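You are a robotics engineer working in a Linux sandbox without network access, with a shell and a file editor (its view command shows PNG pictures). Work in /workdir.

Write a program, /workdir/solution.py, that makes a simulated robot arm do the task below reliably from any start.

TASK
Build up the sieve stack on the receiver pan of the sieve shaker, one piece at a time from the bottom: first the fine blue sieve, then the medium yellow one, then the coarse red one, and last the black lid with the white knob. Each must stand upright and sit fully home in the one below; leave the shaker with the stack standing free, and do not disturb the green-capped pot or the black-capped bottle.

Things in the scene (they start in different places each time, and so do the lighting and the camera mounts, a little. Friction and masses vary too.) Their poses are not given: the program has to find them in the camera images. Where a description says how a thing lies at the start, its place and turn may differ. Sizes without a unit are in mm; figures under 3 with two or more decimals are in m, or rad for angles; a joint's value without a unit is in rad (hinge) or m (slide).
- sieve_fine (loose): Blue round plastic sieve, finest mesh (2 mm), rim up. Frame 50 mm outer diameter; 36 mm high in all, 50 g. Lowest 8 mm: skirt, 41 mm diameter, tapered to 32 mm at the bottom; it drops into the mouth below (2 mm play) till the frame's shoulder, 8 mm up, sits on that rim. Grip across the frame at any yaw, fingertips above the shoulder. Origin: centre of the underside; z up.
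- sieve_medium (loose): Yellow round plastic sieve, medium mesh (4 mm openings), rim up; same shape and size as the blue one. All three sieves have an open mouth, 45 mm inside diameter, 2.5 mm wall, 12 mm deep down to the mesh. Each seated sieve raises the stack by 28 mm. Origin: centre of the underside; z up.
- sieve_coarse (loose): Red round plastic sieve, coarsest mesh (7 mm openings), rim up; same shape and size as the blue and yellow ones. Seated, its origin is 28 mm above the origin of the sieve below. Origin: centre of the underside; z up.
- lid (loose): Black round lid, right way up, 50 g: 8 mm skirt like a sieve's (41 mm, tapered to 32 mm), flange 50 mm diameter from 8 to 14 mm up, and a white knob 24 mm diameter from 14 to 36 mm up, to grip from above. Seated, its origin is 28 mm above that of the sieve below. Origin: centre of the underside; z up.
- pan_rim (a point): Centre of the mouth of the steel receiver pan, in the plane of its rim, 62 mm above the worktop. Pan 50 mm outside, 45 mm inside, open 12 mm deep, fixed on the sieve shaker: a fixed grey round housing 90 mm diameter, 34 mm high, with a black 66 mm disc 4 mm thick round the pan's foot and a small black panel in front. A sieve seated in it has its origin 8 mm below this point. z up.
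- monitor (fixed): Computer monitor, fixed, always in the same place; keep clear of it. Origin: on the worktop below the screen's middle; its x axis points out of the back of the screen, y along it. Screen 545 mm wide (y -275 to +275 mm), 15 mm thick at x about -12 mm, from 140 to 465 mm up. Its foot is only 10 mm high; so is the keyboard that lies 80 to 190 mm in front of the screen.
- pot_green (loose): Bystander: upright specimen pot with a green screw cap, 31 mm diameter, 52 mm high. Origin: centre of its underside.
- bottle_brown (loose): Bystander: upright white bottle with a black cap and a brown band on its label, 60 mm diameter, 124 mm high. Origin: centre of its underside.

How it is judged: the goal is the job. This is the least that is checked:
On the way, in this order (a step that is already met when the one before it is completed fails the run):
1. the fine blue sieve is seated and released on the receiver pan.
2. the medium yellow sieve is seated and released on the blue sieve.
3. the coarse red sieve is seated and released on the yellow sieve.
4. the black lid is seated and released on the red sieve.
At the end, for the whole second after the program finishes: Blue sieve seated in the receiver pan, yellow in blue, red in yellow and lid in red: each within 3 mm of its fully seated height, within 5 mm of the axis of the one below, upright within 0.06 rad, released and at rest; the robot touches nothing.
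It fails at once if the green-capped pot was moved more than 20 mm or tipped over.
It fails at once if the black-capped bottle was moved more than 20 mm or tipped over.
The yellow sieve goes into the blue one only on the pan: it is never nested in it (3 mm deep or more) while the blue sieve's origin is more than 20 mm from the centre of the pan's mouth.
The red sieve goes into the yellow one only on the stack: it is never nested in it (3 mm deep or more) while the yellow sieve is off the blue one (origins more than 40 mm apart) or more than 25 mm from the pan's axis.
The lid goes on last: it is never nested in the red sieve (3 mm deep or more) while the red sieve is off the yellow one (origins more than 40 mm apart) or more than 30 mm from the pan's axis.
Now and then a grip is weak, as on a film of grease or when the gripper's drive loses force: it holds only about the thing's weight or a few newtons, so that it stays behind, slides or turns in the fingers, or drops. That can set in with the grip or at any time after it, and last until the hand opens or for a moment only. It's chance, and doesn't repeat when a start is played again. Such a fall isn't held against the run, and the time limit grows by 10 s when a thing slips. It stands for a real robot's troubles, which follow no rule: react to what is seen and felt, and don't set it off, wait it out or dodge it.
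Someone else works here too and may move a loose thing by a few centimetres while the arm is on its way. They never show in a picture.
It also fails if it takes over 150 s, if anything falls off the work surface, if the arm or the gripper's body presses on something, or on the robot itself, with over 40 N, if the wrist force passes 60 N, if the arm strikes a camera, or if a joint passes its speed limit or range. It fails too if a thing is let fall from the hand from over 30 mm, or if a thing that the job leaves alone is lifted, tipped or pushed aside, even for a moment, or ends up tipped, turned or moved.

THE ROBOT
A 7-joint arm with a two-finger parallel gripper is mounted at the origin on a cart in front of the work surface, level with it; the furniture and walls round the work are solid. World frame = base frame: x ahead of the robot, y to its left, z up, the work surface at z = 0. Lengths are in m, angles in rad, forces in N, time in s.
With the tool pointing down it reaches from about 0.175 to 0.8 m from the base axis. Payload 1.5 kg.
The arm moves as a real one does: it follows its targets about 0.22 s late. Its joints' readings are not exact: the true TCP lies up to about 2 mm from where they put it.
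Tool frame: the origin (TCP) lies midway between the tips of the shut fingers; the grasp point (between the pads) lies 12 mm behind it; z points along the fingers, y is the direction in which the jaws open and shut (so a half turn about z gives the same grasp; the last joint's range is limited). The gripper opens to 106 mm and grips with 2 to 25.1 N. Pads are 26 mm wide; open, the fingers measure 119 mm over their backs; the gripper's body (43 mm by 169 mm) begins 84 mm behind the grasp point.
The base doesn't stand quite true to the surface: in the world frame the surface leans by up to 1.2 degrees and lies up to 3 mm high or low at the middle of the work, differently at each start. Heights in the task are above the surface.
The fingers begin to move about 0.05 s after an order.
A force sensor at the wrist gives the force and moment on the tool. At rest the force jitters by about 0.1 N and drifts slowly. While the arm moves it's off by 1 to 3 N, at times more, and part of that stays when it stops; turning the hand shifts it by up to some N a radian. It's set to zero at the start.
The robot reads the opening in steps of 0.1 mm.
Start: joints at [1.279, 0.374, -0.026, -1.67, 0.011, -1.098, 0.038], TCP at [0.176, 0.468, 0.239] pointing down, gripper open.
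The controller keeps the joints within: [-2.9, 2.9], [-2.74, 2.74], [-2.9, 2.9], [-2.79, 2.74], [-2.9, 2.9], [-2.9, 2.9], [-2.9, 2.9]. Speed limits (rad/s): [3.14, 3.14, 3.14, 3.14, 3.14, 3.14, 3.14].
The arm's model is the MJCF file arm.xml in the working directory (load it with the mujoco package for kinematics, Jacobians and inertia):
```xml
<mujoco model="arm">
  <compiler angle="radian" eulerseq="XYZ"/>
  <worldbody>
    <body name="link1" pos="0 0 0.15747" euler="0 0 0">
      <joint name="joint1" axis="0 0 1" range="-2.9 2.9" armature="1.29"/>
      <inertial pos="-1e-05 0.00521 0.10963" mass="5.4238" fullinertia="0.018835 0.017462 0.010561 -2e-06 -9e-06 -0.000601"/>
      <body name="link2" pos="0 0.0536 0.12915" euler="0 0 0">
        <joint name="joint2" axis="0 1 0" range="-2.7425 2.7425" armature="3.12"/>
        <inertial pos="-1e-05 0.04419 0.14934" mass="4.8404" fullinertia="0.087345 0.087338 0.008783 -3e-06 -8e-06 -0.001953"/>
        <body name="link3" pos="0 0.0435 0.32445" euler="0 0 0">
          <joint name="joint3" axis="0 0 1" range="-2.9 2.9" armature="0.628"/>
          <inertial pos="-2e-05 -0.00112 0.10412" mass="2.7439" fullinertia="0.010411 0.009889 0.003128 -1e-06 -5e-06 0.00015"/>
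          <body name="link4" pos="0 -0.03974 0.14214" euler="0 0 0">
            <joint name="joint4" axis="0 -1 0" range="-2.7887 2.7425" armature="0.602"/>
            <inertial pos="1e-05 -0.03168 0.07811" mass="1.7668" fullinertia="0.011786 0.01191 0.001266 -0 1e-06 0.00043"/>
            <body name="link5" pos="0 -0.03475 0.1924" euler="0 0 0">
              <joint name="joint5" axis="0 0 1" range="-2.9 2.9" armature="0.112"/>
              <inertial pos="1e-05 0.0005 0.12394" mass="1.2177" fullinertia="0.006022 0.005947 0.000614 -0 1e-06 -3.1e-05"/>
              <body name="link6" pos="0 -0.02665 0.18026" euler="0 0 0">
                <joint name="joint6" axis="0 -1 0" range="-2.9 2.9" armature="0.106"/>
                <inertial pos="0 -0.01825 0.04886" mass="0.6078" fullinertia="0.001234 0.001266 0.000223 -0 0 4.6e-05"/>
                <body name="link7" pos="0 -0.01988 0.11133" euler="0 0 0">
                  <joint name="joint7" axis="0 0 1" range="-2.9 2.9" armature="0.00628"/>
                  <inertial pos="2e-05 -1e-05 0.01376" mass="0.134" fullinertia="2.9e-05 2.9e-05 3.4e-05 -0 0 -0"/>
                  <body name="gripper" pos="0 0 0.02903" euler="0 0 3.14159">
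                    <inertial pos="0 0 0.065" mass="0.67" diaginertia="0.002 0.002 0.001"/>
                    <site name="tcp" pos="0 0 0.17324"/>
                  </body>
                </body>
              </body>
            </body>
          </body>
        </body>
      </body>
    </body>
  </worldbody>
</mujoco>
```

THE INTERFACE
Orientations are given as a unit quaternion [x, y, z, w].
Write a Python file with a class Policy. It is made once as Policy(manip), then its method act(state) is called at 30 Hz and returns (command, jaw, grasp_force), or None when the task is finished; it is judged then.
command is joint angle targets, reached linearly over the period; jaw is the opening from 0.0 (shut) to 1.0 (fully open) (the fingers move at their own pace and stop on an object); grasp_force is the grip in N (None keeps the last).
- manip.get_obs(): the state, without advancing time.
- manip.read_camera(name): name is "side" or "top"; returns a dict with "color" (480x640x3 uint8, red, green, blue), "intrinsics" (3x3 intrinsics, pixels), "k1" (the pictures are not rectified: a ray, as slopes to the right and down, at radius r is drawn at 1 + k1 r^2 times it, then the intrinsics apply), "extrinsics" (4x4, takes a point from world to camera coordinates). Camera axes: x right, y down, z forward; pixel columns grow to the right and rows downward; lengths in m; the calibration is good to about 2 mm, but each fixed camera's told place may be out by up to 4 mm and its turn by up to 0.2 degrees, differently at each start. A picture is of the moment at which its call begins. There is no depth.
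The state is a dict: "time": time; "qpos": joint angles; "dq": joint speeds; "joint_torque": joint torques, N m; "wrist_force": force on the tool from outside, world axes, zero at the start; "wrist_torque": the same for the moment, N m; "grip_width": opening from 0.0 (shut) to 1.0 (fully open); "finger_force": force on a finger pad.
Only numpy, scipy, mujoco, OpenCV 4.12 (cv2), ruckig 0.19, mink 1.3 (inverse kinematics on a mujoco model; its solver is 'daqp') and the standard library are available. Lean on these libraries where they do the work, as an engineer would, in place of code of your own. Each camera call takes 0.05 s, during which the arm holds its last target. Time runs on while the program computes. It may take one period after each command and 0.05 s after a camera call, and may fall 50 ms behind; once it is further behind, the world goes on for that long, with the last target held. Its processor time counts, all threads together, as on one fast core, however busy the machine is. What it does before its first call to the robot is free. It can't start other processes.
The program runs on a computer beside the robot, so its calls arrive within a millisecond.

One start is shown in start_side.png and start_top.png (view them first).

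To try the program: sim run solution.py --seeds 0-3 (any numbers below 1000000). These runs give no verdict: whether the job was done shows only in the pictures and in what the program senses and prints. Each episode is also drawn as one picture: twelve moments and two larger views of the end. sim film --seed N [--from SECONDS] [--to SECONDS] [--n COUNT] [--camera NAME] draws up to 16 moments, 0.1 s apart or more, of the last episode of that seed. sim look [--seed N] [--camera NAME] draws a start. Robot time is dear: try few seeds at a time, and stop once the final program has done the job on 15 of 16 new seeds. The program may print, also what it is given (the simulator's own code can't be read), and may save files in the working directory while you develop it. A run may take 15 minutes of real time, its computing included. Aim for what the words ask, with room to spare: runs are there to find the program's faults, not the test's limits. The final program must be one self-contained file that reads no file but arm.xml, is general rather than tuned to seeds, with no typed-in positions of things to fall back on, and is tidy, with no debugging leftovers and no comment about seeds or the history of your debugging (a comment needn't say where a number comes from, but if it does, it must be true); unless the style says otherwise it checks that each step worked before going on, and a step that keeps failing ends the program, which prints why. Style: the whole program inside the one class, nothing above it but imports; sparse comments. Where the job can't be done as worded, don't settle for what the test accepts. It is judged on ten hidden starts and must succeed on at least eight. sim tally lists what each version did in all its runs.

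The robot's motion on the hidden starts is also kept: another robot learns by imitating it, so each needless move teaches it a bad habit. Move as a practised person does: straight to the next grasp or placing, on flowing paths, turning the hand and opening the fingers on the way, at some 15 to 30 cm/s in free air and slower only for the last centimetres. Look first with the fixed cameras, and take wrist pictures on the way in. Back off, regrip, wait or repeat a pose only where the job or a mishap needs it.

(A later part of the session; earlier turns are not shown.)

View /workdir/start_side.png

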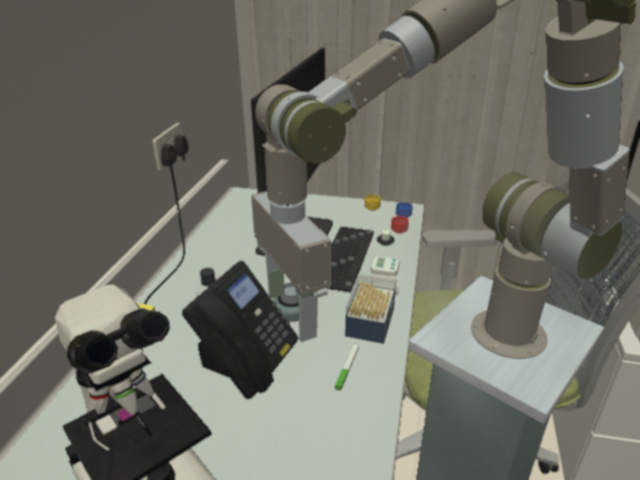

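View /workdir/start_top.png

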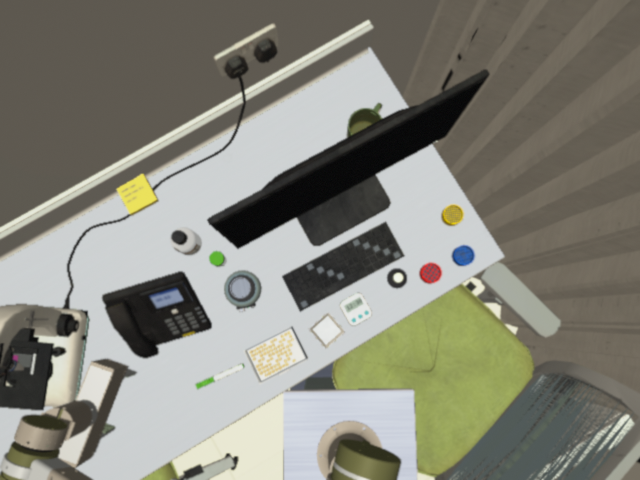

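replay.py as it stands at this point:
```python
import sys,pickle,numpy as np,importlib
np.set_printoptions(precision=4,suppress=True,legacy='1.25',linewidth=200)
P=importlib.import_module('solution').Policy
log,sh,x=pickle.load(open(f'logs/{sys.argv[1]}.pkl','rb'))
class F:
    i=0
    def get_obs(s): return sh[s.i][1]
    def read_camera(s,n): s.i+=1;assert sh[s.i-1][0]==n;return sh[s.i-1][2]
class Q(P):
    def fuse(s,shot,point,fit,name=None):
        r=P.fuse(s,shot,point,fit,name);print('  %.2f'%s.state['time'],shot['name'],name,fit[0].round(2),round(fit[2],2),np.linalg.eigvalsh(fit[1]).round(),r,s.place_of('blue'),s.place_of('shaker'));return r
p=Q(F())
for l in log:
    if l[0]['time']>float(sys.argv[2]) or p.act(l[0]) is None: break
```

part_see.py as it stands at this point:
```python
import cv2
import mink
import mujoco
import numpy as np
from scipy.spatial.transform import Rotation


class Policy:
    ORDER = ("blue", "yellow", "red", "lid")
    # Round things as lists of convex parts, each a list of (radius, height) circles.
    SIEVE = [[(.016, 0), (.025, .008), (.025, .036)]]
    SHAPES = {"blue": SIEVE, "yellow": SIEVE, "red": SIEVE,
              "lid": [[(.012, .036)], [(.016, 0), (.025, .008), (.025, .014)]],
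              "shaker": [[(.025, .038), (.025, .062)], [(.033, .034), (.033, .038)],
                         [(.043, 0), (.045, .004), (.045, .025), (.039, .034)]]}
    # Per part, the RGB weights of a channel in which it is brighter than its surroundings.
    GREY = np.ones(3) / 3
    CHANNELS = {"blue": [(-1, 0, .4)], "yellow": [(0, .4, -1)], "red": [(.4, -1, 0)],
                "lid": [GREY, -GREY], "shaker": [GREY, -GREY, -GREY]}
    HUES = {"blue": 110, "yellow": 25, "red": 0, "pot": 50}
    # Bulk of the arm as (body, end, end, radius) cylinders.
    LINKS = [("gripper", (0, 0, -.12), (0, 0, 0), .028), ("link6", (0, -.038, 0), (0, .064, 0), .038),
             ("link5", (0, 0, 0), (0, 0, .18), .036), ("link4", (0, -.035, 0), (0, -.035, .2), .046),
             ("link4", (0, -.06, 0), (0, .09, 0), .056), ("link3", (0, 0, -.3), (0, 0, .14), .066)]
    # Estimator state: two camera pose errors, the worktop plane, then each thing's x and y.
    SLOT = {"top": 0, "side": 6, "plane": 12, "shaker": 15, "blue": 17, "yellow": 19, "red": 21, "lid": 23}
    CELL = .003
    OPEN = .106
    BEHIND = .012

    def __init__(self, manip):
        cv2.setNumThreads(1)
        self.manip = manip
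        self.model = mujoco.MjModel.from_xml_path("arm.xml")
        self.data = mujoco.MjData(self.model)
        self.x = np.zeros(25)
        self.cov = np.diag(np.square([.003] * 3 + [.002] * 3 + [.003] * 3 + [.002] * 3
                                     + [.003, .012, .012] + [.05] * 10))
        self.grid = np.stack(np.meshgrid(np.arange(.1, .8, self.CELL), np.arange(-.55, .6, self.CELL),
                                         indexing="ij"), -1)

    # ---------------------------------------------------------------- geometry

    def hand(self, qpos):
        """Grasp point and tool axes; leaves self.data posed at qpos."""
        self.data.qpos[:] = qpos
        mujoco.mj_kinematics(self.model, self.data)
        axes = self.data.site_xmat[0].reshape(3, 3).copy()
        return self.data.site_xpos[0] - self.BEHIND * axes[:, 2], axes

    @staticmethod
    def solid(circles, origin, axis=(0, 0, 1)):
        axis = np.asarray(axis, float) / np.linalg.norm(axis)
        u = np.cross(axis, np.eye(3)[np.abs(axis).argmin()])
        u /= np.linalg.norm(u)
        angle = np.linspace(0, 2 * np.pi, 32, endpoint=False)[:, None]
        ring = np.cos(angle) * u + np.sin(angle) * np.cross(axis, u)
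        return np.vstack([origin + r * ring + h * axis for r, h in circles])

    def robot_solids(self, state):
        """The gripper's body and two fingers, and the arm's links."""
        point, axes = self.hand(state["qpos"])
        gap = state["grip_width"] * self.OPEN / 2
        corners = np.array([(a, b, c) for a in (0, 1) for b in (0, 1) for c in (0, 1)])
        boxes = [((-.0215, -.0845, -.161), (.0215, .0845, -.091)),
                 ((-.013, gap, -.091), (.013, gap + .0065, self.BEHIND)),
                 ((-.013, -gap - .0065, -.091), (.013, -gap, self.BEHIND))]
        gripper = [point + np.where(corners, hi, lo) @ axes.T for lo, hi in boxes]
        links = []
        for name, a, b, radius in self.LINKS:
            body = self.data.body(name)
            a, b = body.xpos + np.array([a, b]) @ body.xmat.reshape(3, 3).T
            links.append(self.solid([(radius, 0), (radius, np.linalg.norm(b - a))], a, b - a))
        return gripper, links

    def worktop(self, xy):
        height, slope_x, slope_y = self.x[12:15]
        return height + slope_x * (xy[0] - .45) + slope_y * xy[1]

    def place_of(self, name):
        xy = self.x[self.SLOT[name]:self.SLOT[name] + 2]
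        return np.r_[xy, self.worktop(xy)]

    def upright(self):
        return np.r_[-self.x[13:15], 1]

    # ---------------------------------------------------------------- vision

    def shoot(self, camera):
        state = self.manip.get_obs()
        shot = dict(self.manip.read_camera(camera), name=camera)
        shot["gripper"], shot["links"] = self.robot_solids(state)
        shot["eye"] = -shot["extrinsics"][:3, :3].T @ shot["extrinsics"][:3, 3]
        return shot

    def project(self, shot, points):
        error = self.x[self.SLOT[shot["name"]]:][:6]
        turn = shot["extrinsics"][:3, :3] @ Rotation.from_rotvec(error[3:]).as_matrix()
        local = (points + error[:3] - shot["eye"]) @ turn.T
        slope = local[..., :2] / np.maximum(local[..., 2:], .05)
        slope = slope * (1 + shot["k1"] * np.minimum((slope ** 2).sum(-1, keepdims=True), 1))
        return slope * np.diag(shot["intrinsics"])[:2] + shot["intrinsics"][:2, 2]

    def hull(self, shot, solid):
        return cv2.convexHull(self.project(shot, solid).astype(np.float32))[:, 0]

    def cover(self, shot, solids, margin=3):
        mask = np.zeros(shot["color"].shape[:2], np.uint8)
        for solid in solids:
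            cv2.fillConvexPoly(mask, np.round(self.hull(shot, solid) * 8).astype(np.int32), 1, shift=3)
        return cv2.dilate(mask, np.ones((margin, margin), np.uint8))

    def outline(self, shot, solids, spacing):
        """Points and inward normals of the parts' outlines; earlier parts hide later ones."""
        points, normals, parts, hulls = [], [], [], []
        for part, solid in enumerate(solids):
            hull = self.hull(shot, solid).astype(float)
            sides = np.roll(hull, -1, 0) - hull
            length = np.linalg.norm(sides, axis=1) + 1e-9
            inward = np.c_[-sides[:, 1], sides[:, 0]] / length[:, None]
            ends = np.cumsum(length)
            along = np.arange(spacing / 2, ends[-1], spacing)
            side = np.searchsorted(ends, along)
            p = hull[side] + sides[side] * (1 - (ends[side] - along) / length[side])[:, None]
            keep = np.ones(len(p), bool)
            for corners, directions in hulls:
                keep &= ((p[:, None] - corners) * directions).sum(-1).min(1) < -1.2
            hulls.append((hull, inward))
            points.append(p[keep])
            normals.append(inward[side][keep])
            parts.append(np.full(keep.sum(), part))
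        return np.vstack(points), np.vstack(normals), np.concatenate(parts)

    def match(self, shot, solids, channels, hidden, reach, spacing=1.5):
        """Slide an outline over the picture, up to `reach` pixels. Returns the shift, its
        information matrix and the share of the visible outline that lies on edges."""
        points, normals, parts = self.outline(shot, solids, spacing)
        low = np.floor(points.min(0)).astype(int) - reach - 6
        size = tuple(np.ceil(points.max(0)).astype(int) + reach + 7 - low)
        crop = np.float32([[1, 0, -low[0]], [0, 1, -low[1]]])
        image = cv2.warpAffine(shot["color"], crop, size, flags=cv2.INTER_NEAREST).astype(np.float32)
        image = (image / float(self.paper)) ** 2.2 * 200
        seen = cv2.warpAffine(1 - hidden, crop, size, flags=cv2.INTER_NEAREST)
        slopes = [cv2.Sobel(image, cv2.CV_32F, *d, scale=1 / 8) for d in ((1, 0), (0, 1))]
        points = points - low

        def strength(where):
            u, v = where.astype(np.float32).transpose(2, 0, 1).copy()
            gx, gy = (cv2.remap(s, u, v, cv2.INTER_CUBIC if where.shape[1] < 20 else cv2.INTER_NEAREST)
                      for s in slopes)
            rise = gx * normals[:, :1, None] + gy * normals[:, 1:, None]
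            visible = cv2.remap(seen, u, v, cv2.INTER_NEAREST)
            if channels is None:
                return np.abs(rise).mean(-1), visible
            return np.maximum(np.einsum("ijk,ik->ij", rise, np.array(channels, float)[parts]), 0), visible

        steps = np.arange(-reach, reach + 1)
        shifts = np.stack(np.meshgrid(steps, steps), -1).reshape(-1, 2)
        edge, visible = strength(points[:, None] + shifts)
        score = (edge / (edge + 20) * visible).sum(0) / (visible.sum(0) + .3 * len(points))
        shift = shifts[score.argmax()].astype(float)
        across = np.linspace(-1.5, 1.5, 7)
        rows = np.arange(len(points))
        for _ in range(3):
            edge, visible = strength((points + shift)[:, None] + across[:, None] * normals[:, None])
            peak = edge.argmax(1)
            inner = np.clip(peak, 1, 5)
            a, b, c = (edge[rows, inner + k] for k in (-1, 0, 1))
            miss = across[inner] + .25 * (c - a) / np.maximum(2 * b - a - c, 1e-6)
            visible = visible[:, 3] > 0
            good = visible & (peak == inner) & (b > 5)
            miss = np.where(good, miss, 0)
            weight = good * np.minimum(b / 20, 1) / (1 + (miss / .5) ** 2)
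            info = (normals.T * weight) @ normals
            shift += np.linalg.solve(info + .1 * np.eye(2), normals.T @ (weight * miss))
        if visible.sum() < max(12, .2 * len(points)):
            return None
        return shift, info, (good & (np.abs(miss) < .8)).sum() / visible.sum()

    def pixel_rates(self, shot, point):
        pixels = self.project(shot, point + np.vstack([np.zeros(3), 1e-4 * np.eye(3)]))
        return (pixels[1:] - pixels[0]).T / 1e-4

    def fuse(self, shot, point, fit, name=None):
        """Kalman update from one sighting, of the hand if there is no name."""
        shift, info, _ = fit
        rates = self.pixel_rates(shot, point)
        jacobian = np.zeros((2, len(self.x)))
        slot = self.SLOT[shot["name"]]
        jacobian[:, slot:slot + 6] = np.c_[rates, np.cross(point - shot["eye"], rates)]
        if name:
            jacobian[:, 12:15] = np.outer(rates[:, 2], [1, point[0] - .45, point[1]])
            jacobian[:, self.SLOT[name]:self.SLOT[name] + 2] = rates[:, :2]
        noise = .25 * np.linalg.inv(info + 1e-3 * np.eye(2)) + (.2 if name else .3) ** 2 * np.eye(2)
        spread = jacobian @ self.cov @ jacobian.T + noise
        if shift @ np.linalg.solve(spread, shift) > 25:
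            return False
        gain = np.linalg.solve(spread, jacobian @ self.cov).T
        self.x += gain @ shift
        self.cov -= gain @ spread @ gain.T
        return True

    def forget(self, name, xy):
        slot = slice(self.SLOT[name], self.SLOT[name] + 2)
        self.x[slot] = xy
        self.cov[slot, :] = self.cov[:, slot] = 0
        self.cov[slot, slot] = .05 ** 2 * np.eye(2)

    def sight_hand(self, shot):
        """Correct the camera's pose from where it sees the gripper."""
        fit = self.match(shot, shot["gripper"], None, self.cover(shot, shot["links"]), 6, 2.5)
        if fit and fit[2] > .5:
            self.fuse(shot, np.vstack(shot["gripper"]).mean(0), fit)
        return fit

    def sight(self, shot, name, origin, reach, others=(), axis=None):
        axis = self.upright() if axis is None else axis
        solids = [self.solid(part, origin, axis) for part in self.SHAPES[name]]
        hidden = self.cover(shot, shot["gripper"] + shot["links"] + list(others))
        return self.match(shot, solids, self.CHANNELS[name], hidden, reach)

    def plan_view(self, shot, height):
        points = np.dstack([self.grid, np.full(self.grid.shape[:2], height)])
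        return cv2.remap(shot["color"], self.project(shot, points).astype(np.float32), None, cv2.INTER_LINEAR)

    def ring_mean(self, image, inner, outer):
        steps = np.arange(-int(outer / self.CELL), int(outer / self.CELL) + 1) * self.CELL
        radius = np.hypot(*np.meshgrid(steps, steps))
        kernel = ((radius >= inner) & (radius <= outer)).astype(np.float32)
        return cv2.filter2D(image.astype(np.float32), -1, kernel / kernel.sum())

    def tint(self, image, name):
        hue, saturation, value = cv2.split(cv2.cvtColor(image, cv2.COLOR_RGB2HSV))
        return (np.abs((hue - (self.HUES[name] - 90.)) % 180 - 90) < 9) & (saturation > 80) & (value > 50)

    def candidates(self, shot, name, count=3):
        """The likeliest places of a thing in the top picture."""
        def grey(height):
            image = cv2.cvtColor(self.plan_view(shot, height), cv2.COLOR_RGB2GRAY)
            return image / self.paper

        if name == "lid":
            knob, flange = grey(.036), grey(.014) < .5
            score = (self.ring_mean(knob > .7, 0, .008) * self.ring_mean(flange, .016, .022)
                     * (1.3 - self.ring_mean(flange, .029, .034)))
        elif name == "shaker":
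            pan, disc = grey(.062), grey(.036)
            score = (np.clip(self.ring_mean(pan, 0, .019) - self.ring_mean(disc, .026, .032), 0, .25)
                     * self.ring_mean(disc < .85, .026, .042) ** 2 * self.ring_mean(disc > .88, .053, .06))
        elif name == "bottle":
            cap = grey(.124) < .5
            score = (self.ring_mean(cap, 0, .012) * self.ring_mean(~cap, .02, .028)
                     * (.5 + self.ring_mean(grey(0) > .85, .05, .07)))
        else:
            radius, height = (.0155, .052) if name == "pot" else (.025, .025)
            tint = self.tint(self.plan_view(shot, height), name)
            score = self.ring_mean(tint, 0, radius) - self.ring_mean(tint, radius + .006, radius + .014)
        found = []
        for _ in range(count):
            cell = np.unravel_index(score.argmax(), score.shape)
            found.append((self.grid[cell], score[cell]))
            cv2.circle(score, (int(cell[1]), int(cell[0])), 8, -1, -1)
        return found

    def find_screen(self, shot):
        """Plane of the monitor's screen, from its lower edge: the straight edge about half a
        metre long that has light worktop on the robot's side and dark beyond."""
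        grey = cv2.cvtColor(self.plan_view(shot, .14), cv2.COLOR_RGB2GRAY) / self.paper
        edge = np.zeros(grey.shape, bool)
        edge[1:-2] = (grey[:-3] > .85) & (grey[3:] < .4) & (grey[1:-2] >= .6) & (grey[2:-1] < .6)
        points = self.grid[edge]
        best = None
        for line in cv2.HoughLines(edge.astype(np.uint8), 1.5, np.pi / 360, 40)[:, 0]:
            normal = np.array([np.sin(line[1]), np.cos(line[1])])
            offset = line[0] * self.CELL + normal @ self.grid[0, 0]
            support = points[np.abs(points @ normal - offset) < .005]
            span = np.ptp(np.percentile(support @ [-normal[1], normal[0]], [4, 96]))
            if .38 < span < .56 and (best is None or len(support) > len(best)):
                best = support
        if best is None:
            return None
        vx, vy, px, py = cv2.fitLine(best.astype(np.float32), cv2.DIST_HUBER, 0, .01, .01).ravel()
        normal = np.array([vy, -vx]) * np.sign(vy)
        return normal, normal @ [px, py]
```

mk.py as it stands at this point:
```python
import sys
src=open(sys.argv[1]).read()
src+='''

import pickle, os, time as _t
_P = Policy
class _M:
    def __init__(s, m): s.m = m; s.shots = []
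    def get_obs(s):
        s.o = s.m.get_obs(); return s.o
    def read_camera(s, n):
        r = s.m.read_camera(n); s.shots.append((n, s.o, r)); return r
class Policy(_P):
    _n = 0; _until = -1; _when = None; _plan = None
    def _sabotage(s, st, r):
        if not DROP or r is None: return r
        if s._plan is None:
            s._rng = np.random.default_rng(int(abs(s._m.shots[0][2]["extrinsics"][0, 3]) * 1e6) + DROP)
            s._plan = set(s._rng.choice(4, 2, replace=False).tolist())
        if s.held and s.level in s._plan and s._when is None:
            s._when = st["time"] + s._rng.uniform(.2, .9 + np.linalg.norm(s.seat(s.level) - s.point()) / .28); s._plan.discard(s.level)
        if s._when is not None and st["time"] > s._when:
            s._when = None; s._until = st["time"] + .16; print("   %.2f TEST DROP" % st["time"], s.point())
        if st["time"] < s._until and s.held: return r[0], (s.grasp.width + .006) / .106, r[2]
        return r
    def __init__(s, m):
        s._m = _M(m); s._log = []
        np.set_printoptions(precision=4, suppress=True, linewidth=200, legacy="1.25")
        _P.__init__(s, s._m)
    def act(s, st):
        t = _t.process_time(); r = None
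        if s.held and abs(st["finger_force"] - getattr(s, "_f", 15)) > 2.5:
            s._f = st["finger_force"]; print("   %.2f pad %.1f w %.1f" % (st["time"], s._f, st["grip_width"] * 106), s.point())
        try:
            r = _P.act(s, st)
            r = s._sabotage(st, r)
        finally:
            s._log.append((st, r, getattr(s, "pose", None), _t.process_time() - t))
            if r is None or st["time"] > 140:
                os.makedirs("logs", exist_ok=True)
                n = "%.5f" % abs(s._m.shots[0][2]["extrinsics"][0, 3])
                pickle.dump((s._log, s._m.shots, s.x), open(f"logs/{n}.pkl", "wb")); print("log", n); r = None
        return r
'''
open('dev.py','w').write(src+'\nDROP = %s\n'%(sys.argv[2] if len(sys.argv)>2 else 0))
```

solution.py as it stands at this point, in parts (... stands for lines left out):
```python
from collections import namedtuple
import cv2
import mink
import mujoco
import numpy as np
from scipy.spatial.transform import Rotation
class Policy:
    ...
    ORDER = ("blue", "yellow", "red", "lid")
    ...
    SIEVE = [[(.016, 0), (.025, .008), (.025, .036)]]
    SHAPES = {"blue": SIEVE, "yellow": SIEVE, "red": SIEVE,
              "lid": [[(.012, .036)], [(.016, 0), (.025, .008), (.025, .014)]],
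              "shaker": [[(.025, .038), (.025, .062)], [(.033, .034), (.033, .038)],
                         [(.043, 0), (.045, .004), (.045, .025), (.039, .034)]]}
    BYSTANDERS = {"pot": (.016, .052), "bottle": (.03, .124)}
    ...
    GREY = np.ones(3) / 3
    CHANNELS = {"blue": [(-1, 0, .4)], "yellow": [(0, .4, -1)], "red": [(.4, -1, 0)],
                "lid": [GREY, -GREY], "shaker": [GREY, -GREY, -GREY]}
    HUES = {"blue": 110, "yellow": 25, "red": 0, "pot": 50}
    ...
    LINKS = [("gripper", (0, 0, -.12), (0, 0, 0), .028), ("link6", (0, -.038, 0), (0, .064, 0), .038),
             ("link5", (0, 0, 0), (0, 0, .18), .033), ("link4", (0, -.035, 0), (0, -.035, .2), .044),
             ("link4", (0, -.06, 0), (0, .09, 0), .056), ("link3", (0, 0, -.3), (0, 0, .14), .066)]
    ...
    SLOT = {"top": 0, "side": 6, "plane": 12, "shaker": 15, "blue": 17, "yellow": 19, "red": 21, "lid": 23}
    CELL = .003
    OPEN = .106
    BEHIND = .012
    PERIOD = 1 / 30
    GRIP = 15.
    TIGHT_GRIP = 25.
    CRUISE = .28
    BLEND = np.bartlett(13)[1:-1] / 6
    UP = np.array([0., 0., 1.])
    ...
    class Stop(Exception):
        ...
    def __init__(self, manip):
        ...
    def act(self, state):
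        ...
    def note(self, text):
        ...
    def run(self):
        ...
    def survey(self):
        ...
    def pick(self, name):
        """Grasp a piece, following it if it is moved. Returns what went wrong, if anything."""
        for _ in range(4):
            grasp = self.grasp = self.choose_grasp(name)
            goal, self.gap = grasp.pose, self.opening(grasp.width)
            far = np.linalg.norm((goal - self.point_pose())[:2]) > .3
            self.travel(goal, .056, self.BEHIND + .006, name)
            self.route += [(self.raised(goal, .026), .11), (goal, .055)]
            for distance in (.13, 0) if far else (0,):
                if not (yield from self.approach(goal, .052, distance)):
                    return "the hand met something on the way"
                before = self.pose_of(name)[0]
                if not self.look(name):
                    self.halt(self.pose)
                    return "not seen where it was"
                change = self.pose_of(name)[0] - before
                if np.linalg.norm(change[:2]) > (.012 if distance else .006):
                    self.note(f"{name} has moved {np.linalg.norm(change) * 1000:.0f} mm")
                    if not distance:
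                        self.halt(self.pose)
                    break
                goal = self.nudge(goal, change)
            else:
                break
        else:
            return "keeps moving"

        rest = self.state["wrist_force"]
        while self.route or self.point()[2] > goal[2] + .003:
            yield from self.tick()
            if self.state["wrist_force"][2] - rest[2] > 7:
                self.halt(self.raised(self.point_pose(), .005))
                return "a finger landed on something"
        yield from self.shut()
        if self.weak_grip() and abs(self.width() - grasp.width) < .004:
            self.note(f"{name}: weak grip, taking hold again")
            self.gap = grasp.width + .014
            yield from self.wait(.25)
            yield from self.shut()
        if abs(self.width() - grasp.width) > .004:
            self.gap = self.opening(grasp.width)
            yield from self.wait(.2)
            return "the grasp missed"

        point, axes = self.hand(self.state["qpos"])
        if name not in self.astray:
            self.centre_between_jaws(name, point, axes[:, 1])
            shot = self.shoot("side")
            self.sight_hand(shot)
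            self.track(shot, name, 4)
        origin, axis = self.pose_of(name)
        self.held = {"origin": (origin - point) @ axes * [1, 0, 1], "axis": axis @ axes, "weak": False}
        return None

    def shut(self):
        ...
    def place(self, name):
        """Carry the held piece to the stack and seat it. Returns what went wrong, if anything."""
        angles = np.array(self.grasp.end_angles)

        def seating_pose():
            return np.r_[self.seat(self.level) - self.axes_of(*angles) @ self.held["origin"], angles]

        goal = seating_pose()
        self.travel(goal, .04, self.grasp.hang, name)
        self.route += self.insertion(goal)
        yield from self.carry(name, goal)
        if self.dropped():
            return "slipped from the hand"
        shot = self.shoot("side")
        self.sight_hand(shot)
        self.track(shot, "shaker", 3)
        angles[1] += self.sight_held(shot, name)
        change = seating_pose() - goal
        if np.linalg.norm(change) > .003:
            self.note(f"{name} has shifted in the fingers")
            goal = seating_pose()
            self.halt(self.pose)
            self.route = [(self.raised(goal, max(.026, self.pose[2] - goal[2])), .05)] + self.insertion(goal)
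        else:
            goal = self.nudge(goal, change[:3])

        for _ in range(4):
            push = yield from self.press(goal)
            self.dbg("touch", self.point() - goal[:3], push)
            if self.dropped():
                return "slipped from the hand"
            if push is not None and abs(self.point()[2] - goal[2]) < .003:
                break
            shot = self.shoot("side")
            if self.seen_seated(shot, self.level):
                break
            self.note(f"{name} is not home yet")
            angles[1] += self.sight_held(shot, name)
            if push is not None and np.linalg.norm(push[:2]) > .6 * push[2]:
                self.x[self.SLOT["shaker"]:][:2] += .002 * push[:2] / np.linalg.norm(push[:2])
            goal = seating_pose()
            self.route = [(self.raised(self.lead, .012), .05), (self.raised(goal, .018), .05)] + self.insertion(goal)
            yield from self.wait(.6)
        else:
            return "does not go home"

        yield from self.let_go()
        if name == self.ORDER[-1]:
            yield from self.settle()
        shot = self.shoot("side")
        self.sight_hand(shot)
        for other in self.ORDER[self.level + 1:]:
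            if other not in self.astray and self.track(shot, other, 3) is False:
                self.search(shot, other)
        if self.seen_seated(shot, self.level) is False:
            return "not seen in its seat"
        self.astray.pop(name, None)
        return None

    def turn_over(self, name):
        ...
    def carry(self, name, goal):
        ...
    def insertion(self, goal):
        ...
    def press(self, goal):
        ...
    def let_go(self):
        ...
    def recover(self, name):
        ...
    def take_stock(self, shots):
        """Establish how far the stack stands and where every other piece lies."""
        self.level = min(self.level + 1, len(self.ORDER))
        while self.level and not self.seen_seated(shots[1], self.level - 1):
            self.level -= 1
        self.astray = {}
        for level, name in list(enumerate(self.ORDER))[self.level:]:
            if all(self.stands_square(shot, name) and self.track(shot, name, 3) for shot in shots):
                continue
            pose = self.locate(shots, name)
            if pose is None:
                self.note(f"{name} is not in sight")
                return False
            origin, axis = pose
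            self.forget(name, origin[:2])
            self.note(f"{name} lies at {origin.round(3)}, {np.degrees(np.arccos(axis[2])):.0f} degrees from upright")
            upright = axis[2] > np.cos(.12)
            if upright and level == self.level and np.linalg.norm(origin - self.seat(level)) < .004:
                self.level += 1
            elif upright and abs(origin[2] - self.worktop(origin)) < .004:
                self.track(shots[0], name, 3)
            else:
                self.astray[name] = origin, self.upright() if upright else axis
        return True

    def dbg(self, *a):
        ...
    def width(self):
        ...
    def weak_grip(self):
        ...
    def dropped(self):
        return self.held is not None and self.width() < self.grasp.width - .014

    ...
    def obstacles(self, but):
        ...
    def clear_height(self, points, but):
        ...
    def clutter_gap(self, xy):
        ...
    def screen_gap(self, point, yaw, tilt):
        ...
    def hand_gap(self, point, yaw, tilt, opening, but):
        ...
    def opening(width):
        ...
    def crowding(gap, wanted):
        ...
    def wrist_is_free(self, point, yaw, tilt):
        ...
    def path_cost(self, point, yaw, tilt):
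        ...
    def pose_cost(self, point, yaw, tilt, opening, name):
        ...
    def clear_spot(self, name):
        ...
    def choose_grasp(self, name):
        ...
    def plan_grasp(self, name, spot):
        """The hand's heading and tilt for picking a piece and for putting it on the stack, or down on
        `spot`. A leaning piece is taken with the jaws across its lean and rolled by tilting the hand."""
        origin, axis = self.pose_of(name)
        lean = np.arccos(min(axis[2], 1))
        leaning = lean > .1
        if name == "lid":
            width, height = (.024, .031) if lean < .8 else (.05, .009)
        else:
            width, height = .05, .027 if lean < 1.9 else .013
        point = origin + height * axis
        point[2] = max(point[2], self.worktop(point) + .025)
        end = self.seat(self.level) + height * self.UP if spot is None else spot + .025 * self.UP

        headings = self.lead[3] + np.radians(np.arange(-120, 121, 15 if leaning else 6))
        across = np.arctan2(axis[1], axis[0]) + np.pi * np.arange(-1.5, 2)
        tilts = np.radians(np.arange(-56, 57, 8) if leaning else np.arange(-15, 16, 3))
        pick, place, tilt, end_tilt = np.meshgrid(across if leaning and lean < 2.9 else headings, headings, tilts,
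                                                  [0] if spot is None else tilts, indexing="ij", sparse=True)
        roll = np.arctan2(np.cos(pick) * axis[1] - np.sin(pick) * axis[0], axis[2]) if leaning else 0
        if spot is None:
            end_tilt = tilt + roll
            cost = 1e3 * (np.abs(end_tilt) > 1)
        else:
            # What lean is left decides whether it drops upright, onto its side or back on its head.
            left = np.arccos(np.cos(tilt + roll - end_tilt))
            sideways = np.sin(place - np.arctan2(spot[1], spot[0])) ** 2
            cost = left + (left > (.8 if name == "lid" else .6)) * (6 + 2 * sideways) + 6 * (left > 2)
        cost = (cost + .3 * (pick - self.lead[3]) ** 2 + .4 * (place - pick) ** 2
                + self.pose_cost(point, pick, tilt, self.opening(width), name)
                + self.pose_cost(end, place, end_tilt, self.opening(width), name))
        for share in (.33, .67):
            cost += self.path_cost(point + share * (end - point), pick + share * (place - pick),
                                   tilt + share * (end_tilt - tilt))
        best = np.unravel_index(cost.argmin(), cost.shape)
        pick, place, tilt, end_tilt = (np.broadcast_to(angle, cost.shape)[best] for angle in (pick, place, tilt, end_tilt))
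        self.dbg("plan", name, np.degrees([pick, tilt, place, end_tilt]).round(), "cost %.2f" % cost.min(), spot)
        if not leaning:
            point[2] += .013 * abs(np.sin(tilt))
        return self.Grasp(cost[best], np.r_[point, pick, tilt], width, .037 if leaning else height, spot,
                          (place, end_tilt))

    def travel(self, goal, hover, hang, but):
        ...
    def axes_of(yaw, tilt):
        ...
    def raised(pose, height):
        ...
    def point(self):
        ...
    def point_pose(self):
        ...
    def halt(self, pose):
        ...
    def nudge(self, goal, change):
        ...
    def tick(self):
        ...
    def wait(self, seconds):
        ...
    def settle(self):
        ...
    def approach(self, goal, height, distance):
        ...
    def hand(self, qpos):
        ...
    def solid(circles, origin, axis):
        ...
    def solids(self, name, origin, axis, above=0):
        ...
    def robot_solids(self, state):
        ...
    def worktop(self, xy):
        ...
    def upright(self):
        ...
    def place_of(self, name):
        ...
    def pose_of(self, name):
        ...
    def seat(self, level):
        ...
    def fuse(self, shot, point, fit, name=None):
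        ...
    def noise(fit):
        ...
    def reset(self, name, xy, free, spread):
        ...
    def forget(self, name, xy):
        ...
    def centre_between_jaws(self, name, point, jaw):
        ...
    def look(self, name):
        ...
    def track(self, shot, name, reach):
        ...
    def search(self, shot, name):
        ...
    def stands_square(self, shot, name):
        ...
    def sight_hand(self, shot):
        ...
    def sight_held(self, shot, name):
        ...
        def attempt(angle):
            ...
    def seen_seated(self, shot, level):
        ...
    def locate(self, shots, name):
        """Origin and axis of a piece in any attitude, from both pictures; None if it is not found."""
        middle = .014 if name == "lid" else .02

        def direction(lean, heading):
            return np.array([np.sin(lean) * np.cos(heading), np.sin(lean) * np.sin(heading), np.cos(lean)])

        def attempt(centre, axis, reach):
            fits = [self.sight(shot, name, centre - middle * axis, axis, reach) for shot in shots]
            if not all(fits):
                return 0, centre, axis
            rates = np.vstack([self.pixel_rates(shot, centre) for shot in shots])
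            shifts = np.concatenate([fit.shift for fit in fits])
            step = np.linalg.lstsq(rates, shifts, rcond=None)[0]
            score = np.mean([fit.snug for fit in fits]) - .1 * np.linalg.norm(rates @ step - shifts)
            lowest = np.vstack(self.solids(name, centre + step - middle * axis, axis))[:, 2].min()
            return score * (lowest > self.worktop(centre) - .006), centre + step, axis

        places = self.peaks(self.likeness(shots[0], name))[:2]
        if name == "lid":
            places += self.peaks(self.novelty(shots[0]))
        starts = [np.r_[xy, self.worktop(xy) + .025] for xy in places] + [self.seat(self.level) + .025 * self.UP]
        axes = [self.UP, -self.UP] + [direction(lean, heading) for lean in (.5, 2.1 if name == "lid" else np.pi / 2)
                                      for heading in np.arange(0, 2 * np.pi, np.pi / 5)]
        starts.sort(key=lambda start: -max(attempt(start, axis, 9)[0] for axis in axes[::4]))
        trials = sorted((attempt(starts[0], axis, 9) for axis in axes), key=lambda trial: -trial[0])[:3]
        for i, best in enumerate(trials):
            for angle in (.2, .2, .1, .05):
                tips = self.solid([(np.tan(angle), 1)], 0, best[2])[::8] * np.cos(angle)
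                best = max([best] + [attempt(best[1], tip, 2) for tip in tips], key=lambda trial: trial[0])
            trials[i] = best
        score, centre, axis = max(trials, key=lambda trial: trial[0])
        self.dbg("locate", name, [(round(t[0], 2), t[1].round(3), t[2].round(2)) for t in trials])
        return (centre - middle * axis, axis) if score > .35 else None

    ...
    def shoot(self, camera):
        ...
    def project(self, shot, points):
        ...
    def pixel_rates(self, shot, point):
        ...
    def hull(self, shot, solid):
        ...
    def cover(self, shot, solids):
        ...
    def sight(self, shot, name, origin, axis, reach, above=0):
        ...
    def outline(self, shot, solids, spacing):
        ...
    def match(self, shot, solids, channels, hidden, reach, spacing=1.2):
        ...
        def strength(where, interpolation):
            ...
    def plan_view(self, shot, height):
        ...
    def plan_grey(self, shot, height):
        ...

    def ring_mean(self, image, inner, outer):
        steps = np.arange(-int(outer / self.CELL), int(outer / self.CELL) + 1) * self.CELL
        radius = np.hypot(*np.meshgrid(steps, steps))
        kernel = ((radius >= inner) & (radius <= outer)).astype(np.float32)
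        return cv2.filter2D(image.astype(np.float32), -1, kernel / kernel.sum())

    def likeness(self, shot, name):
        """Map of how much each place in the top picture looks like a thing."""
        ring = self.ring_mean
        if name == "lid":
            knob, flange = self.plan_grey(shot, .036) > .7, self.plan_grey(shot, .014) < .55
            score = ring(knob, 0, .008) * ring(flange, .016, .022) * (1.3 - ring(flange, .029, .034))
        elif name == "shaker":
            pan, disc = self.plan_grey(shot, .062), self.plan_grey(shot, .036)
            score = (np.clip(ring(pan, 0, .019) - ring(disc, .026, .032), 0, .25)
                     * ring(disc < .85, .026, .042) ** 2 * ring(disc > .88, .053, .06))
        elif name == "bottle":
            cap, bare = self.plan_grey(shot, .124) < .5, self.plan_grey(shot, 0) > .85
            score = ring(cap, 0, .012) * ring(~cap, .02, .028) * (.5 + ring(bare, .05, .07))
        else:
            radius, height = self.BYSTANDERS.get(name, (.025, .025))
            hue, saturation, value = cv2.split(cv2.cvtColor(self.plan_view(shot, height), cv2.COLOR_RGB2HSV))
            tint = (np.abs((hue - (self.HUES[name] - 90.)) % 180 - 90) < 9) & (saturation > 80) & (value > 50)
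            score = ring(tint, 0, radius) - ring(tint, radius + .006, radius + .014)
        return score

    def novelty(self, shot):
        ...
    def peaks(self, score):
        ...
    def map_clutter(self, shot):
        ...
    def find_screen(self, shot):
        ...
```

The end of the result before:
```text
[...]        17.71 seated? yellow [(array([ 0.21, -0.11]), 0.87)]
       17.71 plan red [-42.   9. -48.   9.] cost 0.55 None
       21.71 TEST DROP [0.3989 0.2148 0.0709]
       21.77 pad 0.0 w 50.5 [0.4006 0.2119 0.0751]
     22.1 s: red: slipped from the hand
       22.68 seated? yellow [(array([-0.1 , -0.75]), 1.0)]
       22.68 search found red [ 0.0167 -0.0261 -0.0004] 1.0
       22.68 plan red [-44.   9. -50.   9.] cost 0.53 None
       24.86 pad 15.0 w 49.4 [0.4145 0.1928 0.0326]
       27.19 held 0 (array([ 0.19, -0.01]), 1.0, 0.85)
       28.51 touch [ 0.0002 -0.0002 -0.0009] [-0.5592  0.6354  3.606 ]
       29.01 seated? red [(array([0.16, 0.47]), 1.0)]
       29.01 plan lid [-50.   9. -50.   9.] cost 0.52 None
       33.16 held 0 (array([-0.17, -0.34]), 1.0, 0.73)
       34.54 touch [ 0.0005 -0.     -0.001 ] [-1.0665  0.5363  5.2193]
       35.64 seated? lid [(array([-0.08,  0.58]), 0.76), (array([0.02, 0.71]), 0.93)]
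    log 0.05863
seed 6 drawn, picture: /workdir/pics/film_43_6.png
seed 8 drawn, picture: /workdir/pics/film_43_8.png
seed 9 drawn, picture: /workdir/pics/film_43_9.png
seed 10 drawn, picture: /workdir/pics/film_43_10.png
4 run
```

```bash
cd /workdir; python replay.py 0.07552 33 | awk '$1>20' | tail -32; python - <<'E'
s=open('solution.py').read()
def R(a,b):
    global s
    assert a in s,a
    s=s.replace(a,b)
def between(a,b,new):
    global s
    i=s.index(a);j=s.index(b,i);s=s[:i]+new+s[j:]
R('''(.8 if name == "lid" else .6)''','''(1.05 if name == "lid" else .62)''')
R('''        return self.held is not None and self.width() < self.grasp.width - .014''','''        slack = .004 if self.state["finger_force"] < .3 else .014
        return self.held is not None and self.width() < self.grasp.width - slack''')
R('''            if self.dropped():
                self.route = []
                return False''','''            if self.dropped():
                self.route = []
                if self.lead[2] < self.pose[2] - .003:
                    self.halt(self.pose)
                return False''')
R('''        self.halt(self.pose)
        yield from self.wait(.2)
        return None''','''        if self.dropped():
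            self.halt(self.point_pose())
        else:
            yield from self.wait(.2)
        return None''')
R('''        self.level = min(self.level + 1, len(self.ORDER))
''','')
R('''            if pose is None:
                self.note''','''            if pose is None and level == self.level and self.seen_seated(shots[1], level):
                pose = self.seat(level), self.upright()
            if pose is None:
                self.note''')
between("            lowest = np.vstack(self.solids(name, centre + step","        for i, best in",'''            return score * plausible(centre + step, axis), centre + step, axis

        def plausible(centre, axis):
            points = np.vstack(self.solids(name, centre - middle * axis, axis))
            lowest, seat = points[:, 2].min(), self.seat(self.level)
            if np.linalg.norm((centre - seat)[:2]) < .04:
                supported = seat[2] - .008 < lowest < seat[2] + .015
            else:
                supported = -.006 < lowest - self.worktop(centre) < .06
            column, row = np.round(self.project(shots[0], (points + centre) / 2)).astype(int).T
            colours = shots[0]["color"][None, np.clip(row, 0, 479), np.clip(column, 0, 639)]
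            if name == "lid":
                return supported and np.mean([self.tint(colours, other) for other in self.HUES], 1).sum(0).mean() < .3
            return supported and self.tint(colours, name).mean() > .3

        places = self.peaks(self.likeness(shots[0], name))[:1]
        if name == "lid":
            places += self.peaks(self.novelty(shots[0]))[:2]
        starts = [np.r_[xy, self.worktop(xy) + .025] for xy in places] + [self.seat(self.level) + middle * self.UP]
        axes = [self.UP, -self.UP] + [direction(lean, heading) for lean in (.5, 2.1 if name == "lid" else np.pi / 2)
                                      for heading in np.arange(0, 2 * np.pi, np.pi / 5)]
        trials = sorted((attempt(start, axis, 9) for start in starts for axis in axes), key=lambda trial: -trial[0])[:3]
''')
R('''            hue, saturation, value = cv2.split(cv2.cvtColor(self.plan_view(shot, height), cv2.COLOR_RGB2HSV))
            tint = (np.abs((hue - (self.HUES[name] - 90.)) % 180 - 90) < 9) & (saturation > 80) & (value > 50)
''','''            tint = self.tint(self.plan_view(shot, height), name)
''')
R('''    def likeness(self''','''    def tint(self, image, name):
        hue, saturation, value = np.moveaxis(cv2.cvtColor(image, cv2.COLOR_RGB2HSV), -1, 0)
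        return (np.abs((hue - (self.HUES[name] - 90.)) % 180 - 90) < 9) & (saturation > 80) & (value > 50)

    def likeness(self''')
R('''np.mean([self.tint(colours, other) for other in self.HUES], 1).sum(0).mean() < .3''','''sum(self.tint(colours, other).mean() for other in self.HUES) < .3''')
open('solution.py','w').write(s)
m=open('mk.py').read()
m=m.replace("(s._log, s._m.shots, s.x)","(s._log, s._m.shots[:60], s.x)").replace("s.grasp.width + .006","s.grasp.width + .003").replace("st[\"time\"] + .16","st[\"time\"] + .13")
open('mk.py','w').write(m)
E
rm -f logs/0.06810.pkl
```

```text
  20.70 side None [-0.15 -0.02] 0.81 [26. 55.] True [ 0.3856 -0.1138  0.0017] [0.3707 0.2601 0.0016]
  20.70 side blue [ 0.3 -0.2] 0.96 [10. 13.] True [ 0.3852 -0.1139  0.0021] [0.3705 0.2601 0.0026]
  22.78 side None [-0.58  0.07] 0.75 [19. 65.] True [ 0.3851 -0.1139  0.0023] [0.3705 0.26   0.0028]
   22.78 held 0 (array([-0.11, -0.54]), 1.0, 0.8)
   24.27 touch [ 0.0005  0.0002 -0.0026] [-0.709  -0.2231  7.001 ]
  24.77 side None [-0.22 -0.  ] 0.81 [27. 70.] True [ 0.385  -0.1139  0.0023] [0.3704 0.26   0.0029]
  24.77 side yellow [0.04 0.05] 1.0 [21. 24.] True [ 0.385  -0.1139  0.0023] [0.3704 0.26   0.0029]
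  24.77 side red [0.02 0.11] 1.0 [22. 24.] True [ 0.385  -0.1139  0.0023] [0.3704 0.26   0.0027]
  24.77 side lid [0.01 0.03] 0.87 [11. 21.] True [ 0.385  -0.1139  0.0023] [0.3704 0.26   0.0028]
   24.77 seated? blue [(array([-0.36,  0.92]), 1.0)]
 24.8 s: blue is seated
   24.77 plan yellow [-57.   0. -51.   0.] cost 0.03 None
  26.52 side None [-0.02  0.1 ] 0.82 [15. 46.] True [ 0.385  -0.1139  0.0024] [0.3704 0.26   0.0028]
  26.52 side yellow [0.02 0.04] 1.0 [21. 25.] True [ 0.385  -0.1139  0.0024] [0.3704 0.26   0.0028]
  27.07 side None [0.25 0.02] 0.81 [14. 32.] True [ 0.3851 -0.1139  0.0024] [0.3705 0.26   0.0028]
  27.07 side yellow [0.01 0.02] 1.0 [15. 21.] True [ 0.3851 -0.1139  0.0024] [0.3705 0.26   0.0028]
  28.15 side None [0.21 0.47] 0.77 [ 8. 30.] True [ 0.3851 -0.1139  0.0025] [0.3705 0.26   0.0028]
  28.15 side yellow [-0.03  0.01] 1.0 [10. 19.] True [ 0.3851 -0.1139  0.0025] [0.3705 0.26   0.0028]
  30.70 side None [-0.13 -0.26] 0.81 [14. 52.] True [ 0.3851 -0.1139  0.0025] [0.3705 0.26   0.0028]
  30.70 side shaker [0.17 1.11] 0.69 [32. 45.] True [ 0.3854 -0.1139  0.0021] [0.37   0.2603 0.0004]
   30.70 held 0 (array([-0.16, -0.62]), 0.95, 0.85)
 30.7 s: yellow has shifted in the fingers
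   32.28 touch [ 0.0003  0.0001 -0.0009] [-1.5919 -0.5989  8.8508]
  32.78 side None [-0.19  0.04] 0.79 [17. 44.] True [ 0.3853 -0.1139  0.0022] [0.37   0.2603 0.0005]
  32.78 side red [0.05 0.02] 1.0 [22. 24.] True [ 0.3853 -0.1139  0.0022] [0.37   0.2603 0.0005]
  32.78 side lid [0.02 0.09] 0.89 [11. 22.] True [ 0.3853 -0.1139  0.0022] [0.37   0.2603 0.0005]
   32.78 seated? yellow [(array([-0.28,  0.35]), 0.92)]
 32.8 s: yellow is seated
   32.78 plan red [-45.   0. -45.   0.] cost 0.00 None
```

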